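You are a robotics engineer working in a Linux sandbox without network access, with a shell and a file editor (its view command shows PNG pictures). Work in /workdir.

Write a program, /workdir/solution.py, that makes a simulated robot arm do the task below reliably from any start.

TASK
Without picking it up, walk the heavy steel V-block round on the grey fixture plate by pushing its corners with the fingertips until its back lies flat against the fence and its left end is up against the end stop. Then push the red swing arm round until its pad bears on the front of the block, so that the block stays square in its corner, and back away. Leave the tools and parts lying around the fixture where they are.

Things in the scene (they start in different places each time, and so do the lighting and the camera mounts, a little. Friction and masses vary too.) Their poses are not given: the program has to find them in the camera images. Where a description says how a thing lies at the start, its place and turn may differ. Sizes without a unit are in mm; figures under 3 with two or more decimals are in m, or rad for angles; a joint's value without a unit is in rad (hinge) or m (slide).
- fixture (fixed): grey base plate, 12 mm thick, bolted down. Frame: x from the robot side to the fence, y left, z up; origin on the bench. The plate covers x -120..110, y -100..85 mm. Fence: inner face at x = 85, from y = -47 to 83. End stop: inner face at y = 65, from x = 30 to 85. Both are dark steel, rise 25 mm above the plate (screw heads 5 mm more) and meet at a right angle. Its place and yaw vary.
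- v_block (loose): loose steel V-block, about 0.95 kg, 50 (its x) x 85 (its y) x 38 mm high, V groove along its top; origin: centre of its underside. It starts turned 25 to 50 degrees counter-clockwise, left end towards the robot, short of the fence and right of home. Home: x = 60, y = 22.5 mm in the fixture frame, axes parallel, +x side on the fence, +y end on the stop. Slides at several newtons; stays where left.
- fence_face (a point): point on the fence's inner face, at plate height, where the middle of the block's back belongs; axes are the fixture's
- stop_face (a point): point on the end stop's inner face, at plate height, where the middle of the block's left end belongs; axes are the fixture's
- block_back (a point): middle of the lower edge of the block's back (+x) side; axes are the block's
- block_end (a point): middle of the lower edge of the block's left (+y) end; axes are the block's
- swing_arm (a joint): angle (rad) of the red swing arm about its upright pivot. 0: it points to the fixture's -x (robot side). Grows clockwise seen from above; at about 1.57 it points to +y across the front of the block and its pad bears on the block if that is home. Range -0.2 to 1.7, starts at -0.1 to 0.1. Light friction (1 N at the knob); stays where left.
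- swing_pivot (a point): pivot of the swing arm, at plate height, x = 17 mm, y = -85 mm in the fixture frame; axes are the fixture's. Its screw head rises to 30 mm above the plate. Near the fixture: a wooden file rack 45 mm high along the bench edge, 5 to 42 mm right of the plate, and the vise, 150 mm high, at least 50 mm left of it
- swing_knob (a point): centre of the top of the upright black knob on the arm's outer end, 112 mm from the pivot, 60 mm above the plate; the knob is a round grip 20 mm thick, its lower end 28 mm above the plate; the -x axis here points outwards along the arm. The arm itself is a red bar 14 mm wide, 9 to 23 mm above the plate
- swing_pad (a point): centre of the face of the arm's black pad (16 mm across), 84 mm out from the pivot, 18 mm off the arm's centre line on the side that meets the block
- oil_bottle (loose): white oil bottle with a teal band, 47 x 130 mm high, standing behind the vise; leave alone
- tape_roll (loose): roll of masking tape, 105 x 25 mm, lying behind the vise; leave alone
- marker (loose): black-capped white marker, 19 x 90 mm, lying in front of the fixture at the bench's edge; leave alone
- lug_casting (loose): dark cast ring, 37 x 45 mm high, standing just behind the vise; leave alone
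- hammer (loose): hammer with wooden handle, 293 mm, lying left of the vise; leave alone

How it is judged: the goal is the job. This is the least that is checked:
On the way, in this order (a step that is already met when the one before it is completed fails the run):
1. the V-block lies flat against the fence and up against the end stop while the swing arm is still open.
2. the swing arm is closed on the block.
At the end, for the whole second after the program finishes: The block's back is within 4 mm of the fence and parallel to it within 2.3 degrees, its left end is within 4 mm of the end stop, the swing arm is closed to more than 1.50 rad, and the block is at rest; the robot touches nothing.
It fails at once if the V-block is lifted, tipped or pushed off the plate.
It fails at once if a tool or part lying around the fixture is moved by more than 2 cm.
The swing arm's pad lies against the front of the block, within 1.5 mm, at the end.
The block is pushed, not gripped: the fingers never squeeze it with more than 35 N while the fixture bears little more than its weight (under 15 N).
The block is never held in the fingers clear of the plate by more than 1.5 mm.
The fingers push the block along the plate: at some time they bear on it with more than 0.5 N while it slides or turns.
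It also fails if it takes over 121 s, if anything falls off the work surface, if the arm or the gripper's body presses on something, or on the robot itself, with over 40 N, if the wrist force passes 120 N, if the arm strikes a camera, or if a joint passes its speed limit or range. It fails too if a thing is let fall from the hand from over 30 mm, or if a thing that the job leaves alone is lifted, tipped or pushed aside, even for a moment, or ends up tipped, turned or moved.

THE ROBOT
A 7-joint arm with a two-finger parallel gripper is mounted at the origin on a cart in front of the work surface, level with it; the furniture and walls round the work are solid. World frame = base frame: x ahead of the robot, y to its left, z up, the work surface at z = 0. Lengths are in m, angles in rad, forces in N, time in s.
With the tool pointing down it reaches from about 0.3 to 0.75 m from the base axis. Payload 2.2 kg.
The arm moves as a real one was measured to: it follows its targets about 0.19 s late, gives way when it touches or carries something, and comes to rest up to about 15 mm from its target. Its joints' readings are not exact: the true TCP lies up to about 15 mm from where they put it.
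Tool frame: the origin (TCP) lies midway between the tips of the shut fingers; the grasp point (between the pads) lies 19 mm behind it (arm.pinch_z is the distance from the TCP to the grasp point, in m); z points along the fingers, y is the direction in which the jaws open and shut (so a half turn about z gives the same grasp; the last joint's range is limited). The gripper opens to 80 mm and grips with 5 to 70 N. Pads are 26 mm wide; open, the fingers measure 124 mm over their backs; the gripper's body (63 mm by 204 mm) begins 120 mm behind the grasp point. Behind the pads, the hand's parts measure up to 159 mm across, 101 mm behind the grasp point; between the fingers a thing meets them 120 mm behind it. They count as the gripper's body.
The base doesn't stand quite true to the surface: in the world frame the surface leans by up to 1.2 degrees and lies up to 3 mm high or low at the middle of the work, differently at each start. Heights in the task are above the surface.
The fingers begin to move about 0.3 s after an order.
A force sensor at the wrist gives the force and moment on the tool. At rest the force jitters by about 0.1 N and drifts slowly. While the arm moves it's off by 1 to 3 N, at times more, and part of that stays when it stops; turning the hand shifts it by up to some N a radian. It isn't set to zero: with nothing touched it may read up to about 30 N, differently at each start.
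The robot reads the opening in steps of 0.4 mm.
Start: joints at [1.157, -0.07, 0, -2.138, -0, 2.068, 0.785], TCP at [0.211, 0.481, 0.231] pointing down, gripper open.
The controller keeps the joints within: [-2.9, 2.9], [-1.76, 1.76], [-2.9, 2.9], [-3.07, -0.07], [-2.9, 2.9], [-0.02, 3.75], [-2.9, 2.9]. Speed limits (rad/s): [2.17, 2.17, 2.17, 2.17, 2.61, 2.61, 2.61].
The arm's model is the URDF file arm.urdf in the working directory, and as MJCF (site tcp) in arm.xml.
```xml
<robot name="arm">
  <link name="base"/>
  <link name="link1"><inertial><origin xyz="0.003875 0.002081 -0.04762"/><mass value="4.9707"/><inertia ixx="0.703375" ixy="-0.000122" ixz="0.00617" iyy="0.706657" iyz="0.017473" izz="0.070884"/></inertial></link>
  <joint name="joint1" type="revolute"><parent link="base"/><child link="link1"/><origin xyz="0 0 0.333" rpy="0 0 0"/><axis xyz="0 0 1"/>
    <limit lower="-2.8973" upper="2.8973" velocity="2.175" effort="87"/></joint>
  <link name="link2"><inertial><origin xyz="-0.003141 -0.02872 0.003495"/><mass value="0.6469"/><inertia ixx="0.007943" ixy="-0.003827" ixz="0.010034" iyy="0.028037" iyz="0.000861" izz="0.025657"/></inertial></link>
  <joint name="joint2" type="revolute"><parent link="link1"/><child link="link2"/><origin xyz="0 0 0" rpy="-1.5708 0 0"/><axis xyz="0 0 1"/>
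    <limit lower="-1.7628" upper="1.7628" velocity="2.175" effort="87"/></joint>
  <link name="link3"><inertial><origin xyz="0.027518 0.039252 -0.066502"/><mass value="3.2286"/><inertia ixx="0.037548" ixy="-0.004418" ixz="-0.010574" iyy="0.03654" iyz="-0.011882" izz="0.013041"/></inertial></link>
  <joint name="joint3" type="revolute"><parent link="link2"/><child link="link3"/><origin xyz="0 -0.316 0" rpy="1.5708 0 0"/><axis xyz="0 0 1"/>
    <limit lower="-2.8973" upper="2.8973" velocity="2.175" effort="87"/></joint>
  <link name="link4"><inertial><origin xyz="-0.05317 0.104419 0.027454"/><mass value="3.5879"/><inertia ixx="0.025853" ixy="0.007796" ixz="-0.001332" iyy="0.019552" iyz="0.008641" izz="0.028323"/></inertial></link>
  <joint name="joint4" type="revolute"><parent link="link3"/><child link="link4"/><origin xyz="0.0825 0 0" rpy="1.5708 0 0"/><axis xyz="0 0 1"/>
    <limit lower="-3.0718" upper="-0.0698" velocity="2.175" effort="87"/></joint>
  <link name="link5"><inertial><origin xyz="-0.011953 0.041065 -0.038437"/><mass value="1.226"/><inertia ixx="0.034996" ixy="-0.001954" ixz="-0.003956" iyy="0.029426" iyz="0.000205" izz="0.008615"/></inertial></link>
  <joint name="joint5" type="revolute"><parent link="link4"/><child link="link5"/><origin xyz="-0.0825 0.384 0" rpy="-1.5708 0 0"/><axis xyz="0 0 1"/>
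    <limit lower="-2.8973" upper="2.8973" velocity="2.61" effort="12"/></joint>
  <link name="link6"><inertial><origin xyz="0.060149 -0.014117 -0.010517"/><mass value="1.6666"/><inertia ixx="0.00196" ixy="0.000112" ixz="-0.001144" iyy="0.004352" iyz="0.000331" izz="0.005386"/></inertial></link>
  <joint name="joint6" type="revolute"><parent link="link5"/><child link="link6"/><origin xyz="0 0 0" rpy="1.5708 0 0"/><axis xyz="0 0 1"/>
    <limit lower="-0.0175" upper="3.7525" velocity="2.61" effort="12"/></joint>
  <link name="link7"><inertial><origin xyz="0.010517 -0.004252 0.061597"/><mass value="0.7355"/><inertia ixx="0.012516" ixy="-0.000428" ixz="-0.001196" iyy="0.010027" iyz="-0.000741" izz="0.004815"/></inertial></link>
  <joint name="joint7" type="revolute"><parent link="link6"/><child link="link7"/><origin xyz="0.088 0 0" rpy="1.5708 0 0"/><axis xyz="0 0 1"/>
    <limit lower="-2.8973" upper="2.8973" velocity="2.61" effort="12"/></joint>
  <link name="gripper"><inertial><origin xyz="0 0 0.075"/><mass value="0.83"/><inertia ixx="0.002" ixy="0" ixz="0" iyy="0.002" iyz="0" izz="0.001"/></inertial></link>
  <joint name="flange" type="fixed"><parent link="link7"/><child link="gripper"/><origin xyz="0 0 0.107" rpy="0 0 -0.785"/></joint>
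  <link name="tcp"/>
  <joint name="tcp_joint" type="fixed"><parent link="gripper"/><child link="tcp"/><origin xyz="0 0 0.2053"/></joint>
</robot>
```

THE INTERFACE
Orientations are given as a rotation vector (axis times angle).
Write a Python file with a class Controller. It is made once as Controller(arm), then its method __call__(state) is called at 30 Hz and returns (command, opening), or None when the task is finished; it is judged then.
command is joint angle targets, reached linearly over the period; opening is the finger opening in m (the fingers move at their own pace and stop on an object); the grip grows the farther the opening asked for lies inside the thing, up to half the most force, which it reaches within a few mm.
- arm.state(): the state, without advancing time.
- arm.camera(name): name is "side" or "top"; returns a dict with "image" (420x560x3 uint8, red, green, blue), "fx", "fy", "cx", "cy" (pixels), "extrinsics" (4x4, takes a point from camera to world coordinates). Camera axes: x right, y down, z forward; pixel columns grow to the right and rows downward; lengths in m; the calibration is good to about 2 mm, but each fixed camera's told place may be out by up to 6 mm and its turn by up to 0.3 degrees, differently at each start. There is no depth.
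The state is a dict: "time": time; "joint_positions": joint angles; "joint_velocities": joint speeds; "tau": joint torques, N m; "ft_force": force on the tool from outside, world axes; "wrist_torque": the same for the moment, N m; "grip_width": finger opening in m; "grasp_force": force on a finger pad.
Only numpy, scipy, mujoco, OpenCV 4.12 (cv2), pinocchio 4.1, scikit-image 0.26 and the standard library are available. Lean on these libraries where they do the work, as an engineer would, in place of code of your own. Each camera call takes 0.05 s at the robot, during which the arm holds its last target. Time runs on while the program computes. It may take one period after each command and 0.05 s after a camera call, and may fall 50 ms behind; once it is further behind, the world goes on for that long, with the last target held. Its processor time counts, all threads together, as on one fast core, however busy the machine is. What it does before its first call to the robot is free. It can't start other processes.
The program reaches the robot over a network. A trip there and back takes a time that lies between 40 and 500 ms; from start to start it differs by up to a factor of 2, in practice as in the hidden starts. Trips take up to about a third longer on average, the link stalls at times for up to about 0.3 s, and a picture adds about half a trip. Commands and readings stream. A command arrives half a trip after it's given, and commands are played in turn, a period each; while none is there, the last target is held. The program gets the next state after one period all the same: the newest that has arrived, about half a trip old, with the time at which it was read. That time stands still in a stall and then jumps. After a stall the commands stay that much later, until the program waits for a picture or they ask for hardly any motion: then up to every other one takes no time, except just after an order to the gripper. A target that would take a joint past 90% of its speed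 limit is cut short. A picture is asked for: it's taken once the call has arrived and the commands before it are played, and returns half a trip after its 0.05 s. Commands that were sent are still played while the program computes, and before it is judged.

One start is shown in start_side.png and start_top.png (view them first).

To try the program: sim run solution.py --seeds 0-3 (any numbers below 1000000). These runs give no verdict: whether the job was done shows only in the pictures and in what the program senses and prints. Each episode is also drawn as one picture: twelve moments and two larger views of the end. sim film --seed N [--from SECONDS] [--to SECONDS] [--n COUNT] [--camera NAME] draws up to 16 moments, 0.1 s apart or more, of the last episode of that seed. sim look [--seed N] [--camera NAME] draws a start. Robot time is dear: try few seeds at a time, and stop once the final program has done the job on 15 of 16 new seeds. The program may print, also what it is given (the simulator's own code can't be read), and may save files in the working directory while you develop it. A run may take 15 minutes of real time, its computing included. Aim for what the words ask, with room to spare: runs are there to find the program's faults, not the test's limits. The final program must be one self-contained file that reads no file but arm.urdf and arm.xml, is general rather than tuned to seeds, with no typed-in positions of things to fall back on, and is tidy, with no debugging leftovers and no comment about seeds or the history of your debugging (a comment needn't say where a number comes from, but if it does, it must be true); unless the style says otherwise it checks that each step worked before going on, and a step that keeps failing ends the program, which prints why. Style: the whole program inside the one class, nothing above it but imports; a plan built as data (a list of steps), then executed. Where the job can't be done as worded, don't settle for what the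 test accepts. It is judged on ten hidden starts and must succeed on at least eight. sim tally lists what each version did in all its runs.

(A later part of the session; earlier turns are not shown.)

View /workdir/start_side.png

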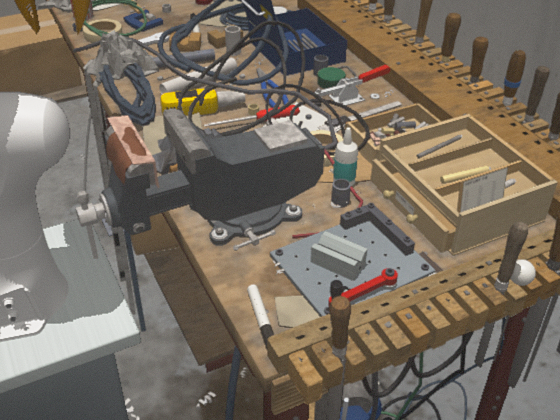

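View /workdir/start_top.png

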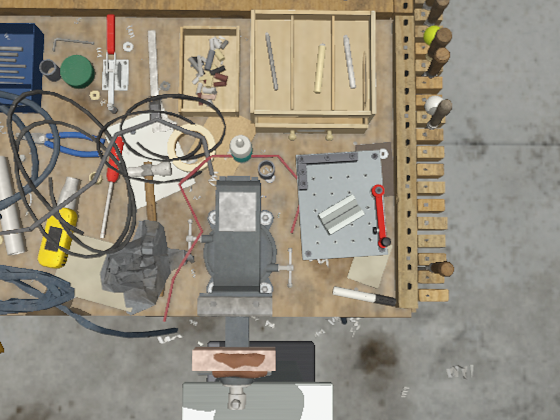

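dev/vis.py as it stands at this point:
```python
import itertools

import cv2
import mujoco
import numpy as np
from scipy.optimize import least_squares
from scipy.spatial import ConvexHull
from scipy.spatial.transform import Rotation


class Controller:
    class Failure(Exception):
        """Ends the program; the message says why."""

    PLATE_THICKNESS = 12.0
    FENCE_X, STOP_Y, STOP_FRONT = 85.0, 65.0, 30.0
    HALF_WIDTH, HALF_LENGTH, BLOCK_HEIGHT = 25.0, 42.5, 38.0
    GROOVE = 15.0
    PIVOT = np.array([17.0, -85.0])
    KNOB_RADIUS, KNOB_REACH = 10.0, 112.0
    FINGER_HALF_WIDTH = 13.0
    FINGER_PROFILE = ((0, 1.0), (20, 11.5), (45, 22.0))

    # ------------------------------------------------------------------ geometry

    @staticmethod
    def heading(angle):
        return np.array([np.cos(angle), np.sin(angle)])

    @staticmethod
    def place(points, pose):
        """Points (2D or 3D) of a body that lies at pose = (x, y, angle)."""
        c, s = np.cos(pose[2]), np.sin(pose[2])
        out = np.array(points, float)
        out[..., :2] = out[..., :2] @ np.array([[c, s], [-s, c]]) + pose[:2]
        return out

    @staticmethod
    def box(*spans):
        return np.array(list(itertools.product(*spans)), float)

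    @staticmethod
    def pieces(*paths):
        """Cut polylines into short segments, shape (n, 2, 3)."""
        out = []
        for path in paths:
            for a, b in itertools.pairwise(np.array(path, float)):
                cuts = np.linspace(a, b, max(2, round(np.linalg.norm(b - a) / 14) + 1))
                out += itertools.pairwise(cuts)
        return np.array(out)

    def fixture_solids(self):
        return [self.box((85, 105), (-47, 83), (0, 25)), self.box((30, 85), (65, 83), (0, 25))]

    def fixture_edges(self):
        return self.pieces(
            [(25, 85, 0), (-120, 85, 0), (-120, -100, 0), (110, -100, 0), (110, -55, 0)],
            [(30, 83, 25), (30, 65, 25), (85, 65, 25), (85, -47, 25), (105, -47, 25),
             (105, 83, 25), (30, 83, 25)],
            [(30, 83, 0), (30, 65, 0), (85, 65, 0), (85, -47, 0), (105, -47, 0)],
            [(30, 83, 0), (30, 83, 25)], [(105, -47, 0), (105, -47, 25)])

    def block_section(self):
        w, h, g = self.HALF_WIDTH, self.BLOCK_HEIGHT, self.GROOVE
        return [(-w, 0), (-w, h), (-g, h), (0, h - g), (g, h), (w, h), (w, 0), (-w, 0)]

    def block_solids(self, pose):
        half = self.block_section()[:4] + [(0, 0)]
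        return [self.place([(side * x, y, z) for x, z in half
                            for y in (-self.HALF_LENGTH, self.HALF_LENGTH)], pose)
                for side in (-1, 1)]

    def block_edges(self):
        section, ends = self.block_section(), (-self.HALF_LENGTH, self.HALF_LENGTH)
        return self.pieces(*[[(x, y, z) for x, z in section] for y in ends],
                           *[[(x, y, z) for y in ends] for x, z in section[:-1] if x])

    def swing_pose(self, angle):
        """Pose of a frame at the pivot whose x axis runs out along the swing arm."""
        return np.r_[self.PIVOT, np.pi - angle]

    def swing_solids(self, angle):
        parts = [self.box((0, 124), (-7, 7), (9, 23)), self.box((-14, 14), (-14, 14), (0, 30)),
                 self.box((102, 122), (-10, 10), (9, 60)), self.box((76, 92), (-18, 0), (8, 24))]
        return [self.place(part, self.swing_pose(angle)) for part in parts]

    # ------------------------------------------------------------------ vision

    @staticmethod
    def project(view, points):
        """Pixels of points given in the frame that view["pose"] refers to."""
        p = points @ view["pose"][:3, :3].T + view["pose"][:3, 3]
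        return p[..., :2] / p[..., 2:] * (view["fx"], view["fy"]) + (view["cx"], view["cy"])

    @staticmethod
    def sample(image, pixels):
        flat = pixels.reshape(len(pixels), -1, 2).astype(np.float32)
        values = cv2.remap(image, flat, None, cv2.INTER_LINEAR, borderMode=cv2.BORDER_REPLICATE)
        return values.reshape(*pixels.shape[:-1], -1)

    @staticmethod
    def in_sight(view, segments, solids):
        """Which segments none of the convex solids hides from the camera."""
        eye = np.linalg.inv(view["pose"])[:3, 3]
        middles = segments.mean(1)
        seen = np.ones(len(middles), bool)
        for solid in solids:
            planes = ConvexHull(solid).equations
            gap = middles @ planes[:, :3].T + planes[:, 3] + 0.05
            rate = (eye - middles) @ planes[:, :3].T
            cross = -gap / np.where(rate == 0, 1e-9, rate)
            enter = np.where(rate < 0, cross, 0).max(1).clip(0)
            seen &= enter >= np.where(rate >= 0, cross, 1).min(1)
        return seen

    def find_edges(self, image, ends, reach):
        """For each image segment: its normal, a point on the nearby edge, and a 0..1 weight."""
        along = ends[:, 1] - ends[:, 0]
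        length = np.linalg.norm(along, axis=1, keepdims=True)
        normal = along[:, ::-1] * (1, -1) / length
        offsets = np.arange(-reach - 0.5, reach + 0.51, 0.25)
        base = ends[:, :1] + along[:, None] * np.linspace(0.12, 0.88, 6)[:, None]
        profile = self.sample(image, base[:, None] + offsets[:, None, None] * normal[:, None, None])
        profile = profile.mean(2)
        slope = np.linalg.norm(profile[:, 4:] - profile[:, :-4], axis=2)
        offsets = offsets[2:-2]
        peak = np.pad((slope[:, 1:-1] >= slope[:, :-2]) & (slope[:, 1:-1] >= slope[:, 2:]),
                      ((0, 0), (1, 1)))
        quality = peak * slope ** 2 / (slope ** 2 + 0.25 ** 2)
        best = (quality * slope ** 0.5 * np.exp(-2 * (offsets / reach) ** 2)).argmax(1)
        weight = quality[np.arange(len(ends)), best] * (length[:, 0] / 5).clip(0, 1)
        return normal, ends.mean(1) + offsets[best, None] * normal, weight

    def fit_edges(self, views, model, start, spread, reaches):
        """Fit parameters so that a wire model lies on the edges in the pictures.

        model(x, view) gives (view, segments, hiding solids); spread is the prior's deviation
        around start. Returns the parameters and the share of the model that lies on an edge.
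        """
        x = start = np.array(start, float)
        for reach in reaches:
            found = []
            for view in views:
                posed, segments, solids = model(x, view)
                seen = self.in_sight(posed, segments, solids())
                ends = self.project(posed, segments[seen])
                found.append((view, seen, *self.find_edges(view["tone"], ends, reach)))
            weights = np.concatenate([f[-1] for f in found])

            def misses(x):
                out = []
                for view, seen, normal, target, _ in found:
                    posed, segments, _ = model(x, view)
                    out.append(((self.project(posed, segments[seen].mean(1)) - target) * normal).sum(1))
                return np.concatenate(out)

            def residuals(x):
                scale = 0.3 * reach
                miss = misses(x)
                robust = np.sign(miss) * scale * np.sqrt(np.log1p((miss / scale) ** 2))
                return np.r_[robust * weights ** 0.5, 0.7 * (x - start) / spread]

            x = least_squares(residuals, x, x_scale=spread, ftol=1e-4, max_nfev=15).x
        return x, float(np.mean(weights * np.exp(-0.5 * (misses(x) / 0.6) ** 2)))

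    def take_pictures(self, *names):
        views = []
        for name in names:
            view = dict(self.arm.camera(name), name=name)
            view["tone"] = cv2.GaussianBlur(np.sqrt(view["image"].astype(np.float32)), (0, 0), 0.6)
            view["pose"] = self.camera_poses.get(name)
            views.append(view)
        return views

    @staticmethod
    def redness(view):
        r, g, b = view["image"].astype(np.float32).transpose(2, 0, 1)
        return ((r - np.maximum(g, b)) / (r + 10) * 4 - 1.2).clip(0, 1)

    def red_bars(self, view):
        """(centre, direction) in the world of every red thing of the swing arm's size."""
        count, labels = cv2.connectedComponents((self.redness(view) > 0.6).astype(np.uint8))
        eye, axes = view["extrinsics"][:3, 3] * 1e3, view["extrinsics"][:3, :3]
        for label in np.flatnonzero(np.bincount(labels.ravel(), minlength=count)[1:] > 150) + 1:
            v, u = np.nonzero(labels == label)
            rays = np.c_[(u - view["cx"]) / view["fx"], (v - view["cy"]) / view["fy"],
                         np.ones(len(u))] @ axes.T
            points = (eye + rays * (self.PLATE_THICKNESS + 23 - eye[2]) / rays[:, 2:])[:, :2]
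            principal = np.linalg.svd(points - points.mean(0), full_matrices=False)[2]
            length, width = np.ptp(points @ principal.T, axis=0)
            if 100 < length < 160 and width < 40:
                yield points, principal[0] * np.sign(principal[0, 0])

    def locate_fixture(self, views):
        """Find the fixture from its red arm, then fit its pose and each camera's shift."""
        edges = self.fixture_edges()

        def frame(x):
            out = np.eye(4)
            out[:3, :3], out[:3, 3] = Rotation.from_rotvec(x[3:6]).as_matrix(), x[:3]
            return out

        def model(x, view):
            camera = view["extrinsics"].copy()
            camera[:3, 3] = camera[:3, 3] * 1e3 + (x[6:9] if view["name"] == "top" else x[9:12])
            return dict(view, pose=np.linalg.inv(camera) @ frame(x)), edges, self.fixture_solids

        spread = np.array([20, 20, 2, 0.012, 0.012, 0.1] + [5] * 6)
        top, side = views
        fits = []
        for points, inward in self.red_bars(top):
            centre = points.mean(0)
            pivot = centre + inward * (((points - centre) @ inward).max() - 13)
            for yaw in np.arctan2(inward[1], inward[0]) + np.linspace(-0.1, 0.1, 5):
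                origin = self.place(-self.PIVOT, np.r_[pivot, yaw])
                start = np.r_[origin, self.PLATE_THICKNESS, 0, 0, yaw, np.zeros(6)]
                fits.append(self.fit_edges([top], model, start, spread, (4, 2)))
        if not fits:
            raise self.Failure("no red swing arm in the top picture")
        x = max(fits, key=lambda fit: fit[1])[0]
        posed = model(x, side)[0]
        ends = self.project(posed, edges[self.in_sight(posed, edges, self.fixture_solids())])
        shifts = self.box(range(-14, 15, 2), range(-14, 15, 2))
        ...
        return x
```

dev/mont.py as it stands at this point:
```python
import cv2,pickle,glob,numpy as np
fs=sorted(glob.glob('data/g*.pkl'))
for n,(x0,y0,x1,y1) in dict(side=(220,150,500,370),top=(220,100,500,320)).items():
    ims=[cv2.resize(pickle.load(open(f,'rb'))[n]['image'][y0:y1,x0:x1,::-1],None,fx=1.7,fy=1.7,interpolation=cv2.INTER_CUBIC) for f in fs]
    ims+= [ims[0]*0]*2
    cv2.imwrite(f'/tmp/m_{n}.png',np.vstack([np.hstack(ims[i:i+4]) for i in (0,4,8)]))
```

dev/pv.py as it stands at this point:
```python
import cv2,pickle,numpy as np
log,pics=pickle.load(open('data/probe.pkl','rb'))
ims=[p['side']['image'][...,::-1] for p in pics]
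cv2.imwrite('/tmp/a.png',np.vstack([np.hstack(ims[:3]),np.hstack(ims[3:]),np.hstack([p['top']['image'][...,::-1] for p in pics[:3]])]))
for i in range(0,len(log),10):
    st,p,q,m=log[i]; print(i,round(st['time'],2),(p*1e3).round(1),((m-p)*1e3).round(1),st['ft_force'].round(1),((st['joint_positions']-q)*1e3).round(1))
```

```bash
cd /workdir; python - <<'E'
s=open('dev/vis.py').read()
i=s.index("        posed = model(x, side)[0]")
s=s[:i]+'''        shifts = self.box(range(-24, 25, 3), range(-24, 25, 3)) @ side["extrinsics"][:3, :2].T
        seen = edges[self.in_sight(model(x, side)[0], edges, self.fixture_solids())]
        ends = np.array([self.project(model(np.r_[x[:9], s], side)[0], seen) for s in shifts])
        x[9:] = shifts[self.edge_contrast(side["tone"], ends).argmax()]
        x, match = self.fit_edges(views, model, x, spread, (3, 2, 1.5))
        print('fixture',x.round(3),match)
        if match < 0.4:
            raise self.Failure(f"the fixture's outline is not in the pictures (match {match:.2f})")
        self.fixture = frame(x)
        for view in views:
            view["pose"] = self.camera_poses[view["name"]] = model(x, view)[0]["pose"]

    def locate_swing(self, views):
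        """The swing arm's angle."""
        angles = np.arange(-0.2, 1.7, 0.01)
        bar = self.box(range(20, 100, 4), (-5, 0, 5), (23,))
        bars = np.array([self.place(bar, self.swing_pose(angle)) for angle in angles])
        red = sum(self.sample(self.redness(v), self.project(v, bars)).mean((1, 2)) for v in views)
        if red.max() < 0.4 * len(views):
            raise self.Failure("the swing arm is not in the pictures")
        edges = self.pieces(*[[(20, y, 23), (98, y, 23)] for y in (-7, 7)])
        reds = [dict(view, tone=cv2.GaussianBlur(self.redness(view), (0, 0), 0.6) * 4)
                for view in views if view["name"] == "top"]
        fit, _ = self.fit_edges(reds, lambda x, view: (view, self.place(edges, self.swing_pose(x[0])), list),
                                [angles[red.argmax()]], np.array([0.1]), (2.5, 1.5))
        return fit[0]

    def block_guesses(self, top):
        """Likely block poses: where the top picture shows two bright lands beside a groove."""
        step, xs, ys = 2.0, np.arange(-130, 121, 2.0), np.arange(-110, 101, 2.0)
        grid = self.box(xs, ys, (self.BLOCK_HEIGHT,)).reshape(len(xs), len(ys), 3)
        flat = np.log(self.sample(top["tone"], self.project(top, grid)).mean(2) + 1)
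        patch = self.box(np.arange(-26, 27) * step, np.arange(-26, 27) * step).reshape(53, 53, 2)
        guesses = []
        for angle in np.radians(np.arange(-40, 81, 4)):
            x, y = np.abs(self.place(patch, (0, 0, -angle))).transpose(2, 0, 1)
            beside = y < self.HALF_LENGTH
            parts = [beside & (x > self.GROOVE) & (x < self.HALF_WIDTH), beside & (x < self.GROOVE)]
            outside = (y < self.HALF_LENGTH + 5) & (x < self.HALF_WIDTH + 4)
            mask = outside.astype(np.float32)
            template = (parts[0] * 1.0 - (beside & (x < 1.5)) * 1.0 - 0.2 * parts[1]).astype(np.float32)
            score = np.nan_to_num(cv2.matchTemplate(flat, template, cv2.TM_CCOEFF_NORMED, mask=mask))
            i, j = np.unravel_index(score.argmax(), score.shape)
            guesses.append((score[i, j], (xs[i + 26], ys[j + 26], angle)))
        return [pose for _, pose in sorted(guesses, reverse=True)[:3]]

    def locate_block(self, views, swing, expected=None):
        """The block's pose in the fixture frame."""
        edges = self.block_edges()
        others = self.fixture_solids() + self.swing_solids(swing)

        def model(pose, view):
            return view, self.place(edges, pose), lambda: others + self.block_solids(pose)

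        guesses = self.block_guesses(views[0]) + ([] if expected is None else [expected])
        fits = [self.fit_edges(views, model, guess, np.array([10, 10, 0.3]), (3, 2, 1.5))
                for guess in guesses]
        pose, match = max(fits, key=lambda fit: fit[1])
        print('block',[(np.round(g,2),f[0].round(2),round(f[1],2)) for g,f in zip(guesses,fits)])
        if match < 0.3:
            raise self.Failure(f"the V-block is not in the pictures (match {match:.2f})")
        return pose
'''
s=s.replace('''    def find_edges(''','''    def edge_contrast(self, image, ends):
        """Total contrast across the image segments, for each of many placements of a model."""
        along = ends[..., 1, :] - ends[..., 0, :]
        normal = 1.3 * along[..., ::-1] * (1, -1) / np.linalg.norm(along, axis=-1, keepdims=True)
        step = self.sample(image, ends.mean(-2) + normal) - self.sample(image, ends.mean(-2) - normal)
        return np.sqrt(np.linalg.norm(step, axis=-1)).sum(-1)

    def find_edges(''')
open('dev/vis.py','w').write(s)
E
cat > dev/tv.py <<'E'
import sys,pickle,glob,time,cv2,numpy as np
sys.path.insert(0,'dev');from vis import Controller
np.set_printoptions(suppress=True,linewidth=200,precision=3)
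class Arm:
    def camera(s,n): return s.d[n]
def overlay(c,v,block,swing,Z=4):
    cen=c.project(v,np.array([0,0,10.])).astype(int);x0,y0=cen[0]-(80 if v['name']=='side' else 60),cen[1]-60;w=160 if v['name']=='side' else 120
    im=cv2.resize(v['image'][y0:y0+120,x0:x0+w,::-1],None,fx=Z,fy=Z,interpolation=cv2.INTER_CUBIC)
    sol=c.fixture_solids()+c.block_solids(block)+c.swing_solids(swing)
    sw=c.place(c.pieces(*[[(20, y, 23), (98, y, 23)] for y in (-7, 7)]),c.swing_pose(swing))
    for e,col in((c.fixture_edges(),(0,255,0)),(c.place(c.block_edges(),block),(255,0,255)),(sw,(255,255,0))):
        for a,b in (c.project(v,e[c.in_sight(v,e,sol)])-(x0,y0)+.5)*Z-.5:
            a,b=a*.8+b*.2,a*.2+b*.8
            cv2.line(im,(a*16).astype(int),(b*16).astype(int),col,1,cv2.LINE_AA,4)
    return im
if __name__=='__main__':
  out=[]
  for f in sorted(glob.glob('data/g*.pkl')):
    c=Controller();c.arm=Arm();c.arm.d=pickle.load(open(f,'rb'));c.camera_poses={}
    t=time.process_time();V=c.take_pictures('top','side');c.locate_fixture(V);t1=time.process_time();sw=c.locate_swing(V);b=c.locate_block(V,sw)
    print(f,sw,b[:2],np.degrees(b[2]),t1-t,time.process_time()-t1)
    E=c.block_edges();print('   percam',[c.fit_edges([v],lambda p,v:(v,c.place(E,p),lambda:c.block_solids(p)+c.swing_solids(sw)),b,np.array([10,10,.3]),(2,1.5))[0]-b for v in V])
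    out.append(np.hstack([overlay(c,v,b,sw) for v in V]))
  cv2.imwrite('/tmp/a.png',np.vstack([np.hstack(out[i:i+2]) for i in (0,2,4)]))
E
OMP_NUM_THREADS=1 python dev/tv.py
```

View /tmp/a.png

```text
fixture [ 498.381 -151.978   10.762   -0.001   -0.013    0.013    0.59     1.115    3.744   -0.599   -1.086    3.993] 0.7465202045502385
block [(array([-10.  ,   0.  ,   0.77]), array([-13.23,   3.62,   0.76]), 0.62), (array([-10. ,   0. ,   0.7]), array([-13.3 ,   3.64,   0.75]), 0.62), (array([-10.  ,   0.  ,   0.84]), array([-13.19,   3.59,   0.76]), 0.62)]
data/g0_953.pkl 0.0727182111588017 [-13.227   3.623] 43.26798643191362 0.286045829 0.7102060429999999
   percam [array([-0.15 , -0.077, -0.008]), array([0.019, 0.08 , 0.006])]
fixture [ 511.606 -140.254   11.244    0.009   -0.004   -0.104    1.167    0.531    2.808    3.109   -4.985   -0.588] 0.7438062234034014
block [(array([-8.  , -2.  ,  0.56]), array([-8.06, -3.41,  0.56]), 0.59), (array([-8.  ,  0.  ,  0.49]), array([-8.08, -3.38,  0.56]), 0.59), (array([-8.  ,  0.  ,  0.63]), array([-8.08, -3.36,  0.56]), 0.6)]
data/g1_952.pkl -0.009702546031529632 [-8.079 -3.364] 32.05006618290287 0.27068937000000015 0.6955195729999999
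   percam [array([-0.029, -0.011,  0.   ]), array([0.216, 0.023, 0.006])]
fixture [ 538.385 -150.794   10.871    0.004    0.017    0.005    0.3      1.763    6.209   -7.938    9.056    7.938] 0.7874489102100486
block [(array([-24.  , -14.  ,   0.49]), array([-26.26,  -9.42,   0.54]), 0.64), (array([-24.  , -14.  ,   0.56]), array([-26.4 ,  -9.36,   0.53]), 0.64), (array([-24.  , -14.  ,   0.42]), array([-26.38,  -9.36,   0.53]), 0.64)]
data/g2_951.pkl 0.10545389239577334 [-26.404  -9.362] 30.465411523187694 0.3005829760000003 0.7121880089999997
   percam [array([ 0.204, -0.355,  0.   ]), array([-0.112,  0.487, -0.011])]
fixture [ 523.578 -151.931   11.663    0.008    0.004   -0.015    0.116    0.99     0.241    6.064   -2.407    4.081] 0.776738658238592
block [(array([ -4. , -10. ,   0.7]), array([-6.83, -7.61,  0.7 ]), 0.64), (array([ -4.  , -10.  ,   0.77]), array([-6.81, -7.64,  0.7 ]), 0.64), (array([ -4.  , -10.  ,   0.63]), array([-6.86, -7.56,  0.7 ]), 0.64)]
data/g3_949.pkl 0.10362530860916748 [-6.827 -7.61 ] 39.90101802343635 0.29874872399999974 0.7022102300000004
   percam [array([-0.103, -0.215, -0.004]), array([0.091, 0.278, 0.005])]
fixture [ 495.495 -153.704   10.641    0.022   -0.017   -0.037   -0.353    0.456    7.232    0.478   -0.42     1.265] 0.7119312696780485
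block [(array([-10.  , -10.  ,   0.84]), array([-11.29,  -7.05,   0.85]), 0.45), (array([-10.  , -10.  ,   0.91]), array([-13.81,  -5.03,   0.86]), 0.62), (array([-10.  , -12.  ,   0.77]), array([-11.11,  -7.31,   0.86]), 0.44)]
data/g4_988.pkl 0.027469324403520255 [-13.807  -5.027] 49.1167354060411 0.30168109199999993 0.7024552740000001
   percam [array([-0.038, -0.764, -0.001]), array([0.419, 1.304, 0.01 ])]
fixture [ 529.355 -162.872   11.496    0.003    0.01    -0.026    1.007    1.248    1.057   -2.857   -4.635   -2.596] 0.7642407973647382
block [(array([-2.  , -8.  ,  0.56]), array([-5.47, -3.43,  0.58]), 0.6), (array([-2.  , -8.  ,  0.63]), array([-5.64, -3.33,  0.58]), 0.61), (array([-2.  , -8.  ,  0.49]), array([-2.9 , -7.38,  0.58]), 0.46)]
data/g5_991.pkl 0.03457431714845551 [-5.642 -3.329] 33.491716976721904 0.27950462 0.6978414719999995
   percam [array([ 0.338, -0.616,  0.008]), array([-0.079,  0.26 , -0.003])]
fixture [ 526.557 -124.942   10.79     0.001    0.006    0.089    0.823    0.786    5.566   -3.58     0.668    1.974] 0.8163135628934256
block [(array([-24.  , -10.  ,   0.84]), array([-28.98,  -6.74,   0.84]), 0.65), (array([-24.  , -10.  ,   0.91]), array([-28.82,  -6.82,   0.84]), 0.62), (array([-24.  , -10.  ,   0.77]), array([-29.14,  -6.58,   0.85]), 0.65)]
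data/g6_985.pkl 0.053718435281120025 [-29.138  -6.582] 48.60572177507081 0.27449279699999973 0.712666703
   percam [array([-0.169, -0.382, -0.003]), array([-0.047,  0.557,  0.012])]
fixture [ 520.115 -155.212   11.072    0.013   -0.01     0.076   -0.513    0.657    4.991    5.939   -3.278    0.919] 0.7965990125046378
block [(array([-14.  , -20.  ,   0.84]), array([-16.01, -16.73,   0.83]), 0.64), (array([-14.  , -20.  ,   0.77]), array([-16.  , -16.78,   0.83]), 0.63), (array([-12.  , -20.  ,   0.91]), array([-15.92, -16.81,   0.82]), 0.63)]
data/g7_994.pkl 0.08604244939697824 [-16.008 -16.727] 47.35845058674291 0.3163646560000002 0.6960079869999998
   percam [array([-0.566, -0.482, -0.006]), array([0.445, 0.232, 0.001])]
fixture [ 547.086 -140.468   10.71    -0.002    0.006   -0.077    1.631    0.88     5.02    12.575   -5.96     5.419] 0.7772816720934735
block [(array([-10.  ,  -2.  ,   0.49]), array([-13.48,   1.95,   0.54]), 0.61), (array([-10.  ,  -2.  ,   0.56]), array([-13.51,   1.92,   0.54]), 0.61), (array([-8.  , -4.  ,  0.42]), array([-11.44,  -1.33,   0.54]), 0.46)]
data/g8_1018.pkl 0.06134392667977584 [-13.506   1.917] 30.694666287723162 0.31300793700000007 0.7105301869999998
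   percam [array([ 0.188, -0.084,  0.008]), array([-0.029,  0.08 , -0.002])]
fixture [ 527.502 -151.31    11.292    0.       0.002    0.056    1.138    1.242    3.611   -1.744    3.568    5.476] 0.7632696785633114
block [(array([ -6.  , -14.  ,   0.63]), array([ -6.24, -13.05,   0.6 ]), 0.53), (array([ -6.  , -14.  ,   0.56]), array([ -6.19, -13.18,   0.6 ]), 0.53), (array([ -6. , -14. ,   0.7]), array([ -6.17, -13.18,   0.6 ]), 0.54)]
data/g9_1017.pkl -0.0681291296780513 [ -6.167 -13.181] 34.56875383578057 0.28672466699999966 0.6955725700000013
   percam [array([ 0.13 , -0.216, -0.008]), array([-0.228,  0.328,  0.005])]
```

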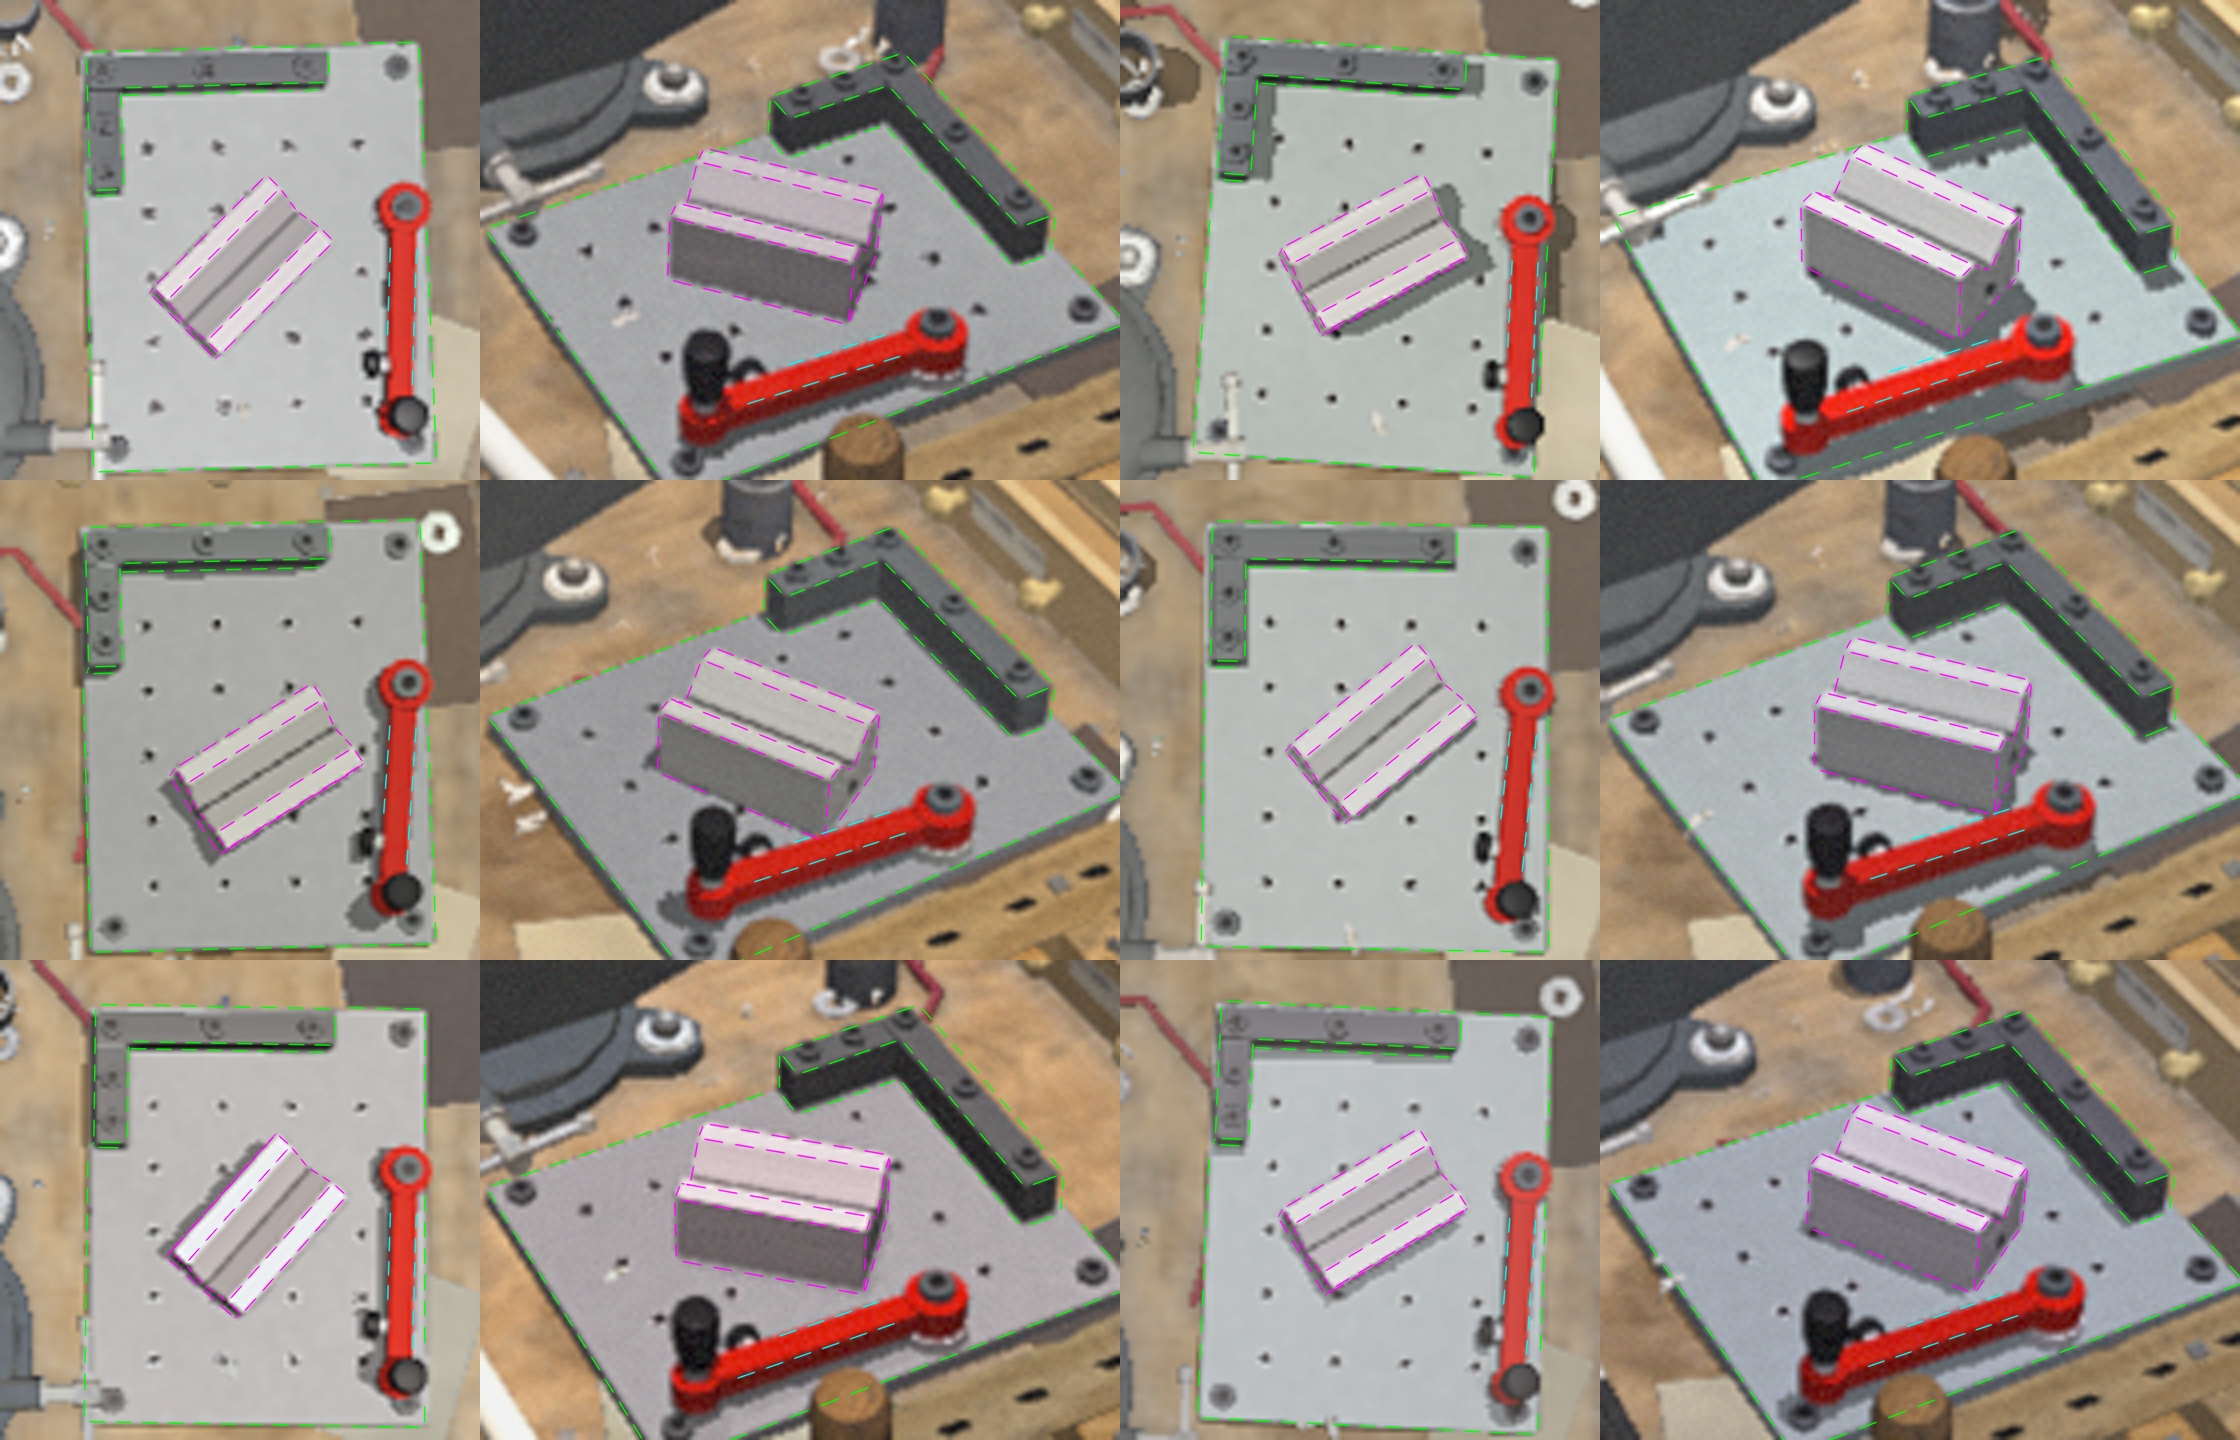

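```bash
cd /workdir; cat > dev/cal.py <<'E'
import sys,pickle,glob,time,cv2,numpy as np
sys.path.insert(0,'dev');from vis import Controller;from tv import *
import io,contextlib
from scipy import ndimage as ndi
R=[];H=[]
for f in sorted(glob.glob('data/g*.pkl')):
    c=Controller();c.arm=Arm();c.arm.d=pickle.load(open(f,'rb'));c.camera_poses={}
    with contextlib.redirect_stdout(io.StringIO()):
        V=c.take_pictures('top','side');c.locate_fixture(V);sw=c.locate_swing(V);b=c.locate_block(V,sw)
    e=c.pieces([(105,-47,25),(105,83,25)])
    r=[c.fit_edges([v],lambda x,v:(v,e+[x[0],0,0],list),[-1],np.array([5.]),(2,1.5))[0][0] for v in V]
    e2=c.pieces([(85,-47,25),(85,60,25)],[(85,-47,0),(85,60,0)])
    r+=[c.fit_edges([v],lambda x,v:(v,e2+[x[0],0,0],list),[0],np.array([5.]),(2,1.5))[0][0] for v in V]
    e3=c.pieces([(15,-40,38),(15,40,38)],[(-15,-40,38),(-15,40,38)])
    r+=[c.fit_edges([v],lambda x,v:(v,c.place(e3*[x[0]/15,1,1],b),list),[15],np.array([5.]),(2,1.5))[0][0] for v in V]
    R.append(r)
    hs=[]
    for v in V:
      for hx,hy in[(55,50),(55,12),(55,-26),(55,-64),(-85,50),(-85,12),(-50,50),(-85,-26)]:
        g=c.box(np.arange(-6,6.1,.5),np.arange(-6,6.1,.5),(0,))+[hx,hy,0]
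        a=c.sample(v['tone'],c.project(v,g)).mean(-1);w=(np.median(a)-a-.3).clip(0)**2;hs.append((g[:,:2]*w[:,None]).sum(0)/w.sum())
    H.append(hs)
print(np.array(R));print(np.hstack([np.nanmedian(H,0),np.nanmedian(np.abs(H-np.nanmedian(H,0)),0)*1.5]))
# finger profile
import mujoco
m=mujoco.MjModel.from_xml_path('arm.xml');d=mujoco.MjData(m)
log,pics=pickle.load(open('data/probe.pkl','rb'));out=[]
for p in pics[3:5]:
    d.qpos[:]=p['st']['joint_positions'];mujoco.mj_forward(m,d);T=np.eye(4);T[:3,:3]=d.site_xmat[0].reshape(3,3);T[:3,3]=d.site_xpos[0]*1e3
    v=p['side'];E=v['extrinsics'].copy();E[:3,3]*=1e3;v['pose']=np.linalg.inv(E)@T
    eye=np.linalg.inv(v['pose'])[:3,3];print(eye,p['st']['grip_width'])
    g=c.box((13*np.sign(eye[0]),),np.arange(-80,80,.2),np.arange(-110,30,.2)).reshape(800,700,3).transpose(1,0,2).copy()
    im=c.sample(v['image'].astype(np.float32),c.project(v,g));mk=(im[...,2]<.36*im[...,0])&(im[...,0]>80)&(im[...,1]>.55*im[...,0])
    mk=ndi.binary_opening(mk,iterations=3)
    for i in range(100,700,25):
        print(round(-110+i*.2),(np.flatnonzero(np.diff(mk[i].astype(int)))*.2-80).round(1))
    out.append(im[...,::-1])
cv2.imwrite('/tmp/a.png',np.hstack(out))
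E
OMP_NUM_THREADS=1 python dev/cal.py
```

```text
[[-2.342 -2.381  0.406  1.156 13.779 14.03 ]
 [-0.735 -2.819  0.346  0.329 13.706 13.341]
 [-0.412 -1.92   0.346  0.22  13.931 13.262]
 [-2.291 -2.745  0.461  0.374 13.903 14.033]
 [-1.404 -3.418  0.177 -0.113 13.83  13.395]
 [-0.616 -2.638  0.364  0.48  14.017 13.889]
 [-0.13  -2.541  0.237  0.152 13.698 13.688]
 [ 0.011 -2.375  0.001  0.613 13.954 13.998]
 [-1.185 -2.938  0.435 -0.063 13.908 13.647]
 [-0.809 -2.405  0.538  0.704 13.921 13.661]]
[[ 55.079  50.14    0.158   0.284]
 [ 54.979  11.905   0.462   0.361]
 [ 54.903 -26.183   0.266   0.347]
 [ 55.003 -64.351   0.215   0.207]
 [-85.528  49.997   0.402   0.304]
 [-85.689  12.035   0.447   0.442]
 [-50.32   50.02    0.313   0.3  ]
 [-85.371 -26.231   0.487   0.343]
 [ 55.717  51.403   0.5     0.48 ]
 [ 55.471  13.315   1.041   0.445]
 [ 55.551 -24.716   0.376   0.093]
 [ 55.538 -62.894   0.298   0.265]
 [-84.586  51.661   0.283   0.809]
 [-84.656  13.488   0.425   0.553]
 [-49.435  51.601   0.198   0.361]
 [-83.831 -25.786   0.826   2.254]]
[-598.587  -48.089 -429.721] 0.000368
-90 [-40.2  35.8]
-85 [-40.  36.]
-80 [-39.6  37.6]
-75 [-38.   37.8]
-70 [-32.4  32. ]
-65 [-32.6  30.6]
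-60 [-30.2  29. ]
-55 [-29.   27.8]
-50 [-28.2  25.8]
-45 [-26.6  24.2]
-40 [-24.2  22.2]
-35 [-22.   20.2]
-30 [-20.2  18. ]
-25 [-18.2  15.8]
-20 [-16.  13.]
-15 [-13.8  10.2]
-10 [-10.8   7.8]
-5 [-8.2  4.4]
0 [-4.8  1.4]
5 []
10 []
15 []
20 []
25 []
[-598.582  -48.088 -429.733] 0.050048
-90 [-63.4 -26.   22.   61. ]
-85 [-63.6 -25.6  22.   60.6]
-80 [-63.6 -25.8  21.6  61.2]
-75 [-63.8 -26.   21.4  62.8]
-70 [-56.8 -26.   21.4  57.4]
-65 [-56.6 -26.2  21.2  54.8]
-60 [-54.6 -26.4  21.6  53.2]
-55 [-53.4 -26.4  21.8  52.4]
-50 [-51.6 -26.4  21.2  50.6]
-45 [-50.2 -26.2  21.   48.8]
-40 [-48.8 -26.6  21.2  46.6]
-35 [-46.6 -26.4  21.2  44.4]
-30 [-45. -26.  21.  42.]
-25 [-42.6 -26.4  20.8  40.2]
-20 [-40.4 -26.   20.6  37.6]
-15 [-38.  -26.8  21.   35. ]
-10 [-35.6 -27.   21.   32. ]
-5 [-32.2 -27.   22.2  29.6]
0 [-29.2 -27.   22.6  26.2]
5 []
10 []
15 []
20 []
25 []
[ WARN:0@16.101] global loadsave.cpp:1063 imwrite_ Unsupported depth image for selected encoder is fallbacked to CV_8U.
```

```bash
cd /workdir; cat > dev/tri.py <<'E'
import pickle,cv2,numpy as np
d=pickle.load(open('data/g3_949.pkl','rb'))
out=[]
for n,(x0,y0) in (('top',(240,0)),('side',(240,80))):
    im=cv2.resize(d[n]['image'][y0:y0+320,x0:x0+320,::-1],None,fx=3,fy=3,interpolation=cv2.INTER_CUBIC)
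    for k in range(0,320,20):
        cv2.putText(im,str(x0+k),(k*3,10),0,.4,(255,0,0));cv2.putText(im,str(y0+k),(0,k*3),0,.4,(255,0,0));im[k*3+1,::5]=255,0,0;im[::5,k*3+1]=255,0,0
    out.append(im)
cv2.imwrite('/tmp/a.png',np.hstack(out))
E
python dev/tri.py
```

View /tmp/a.png

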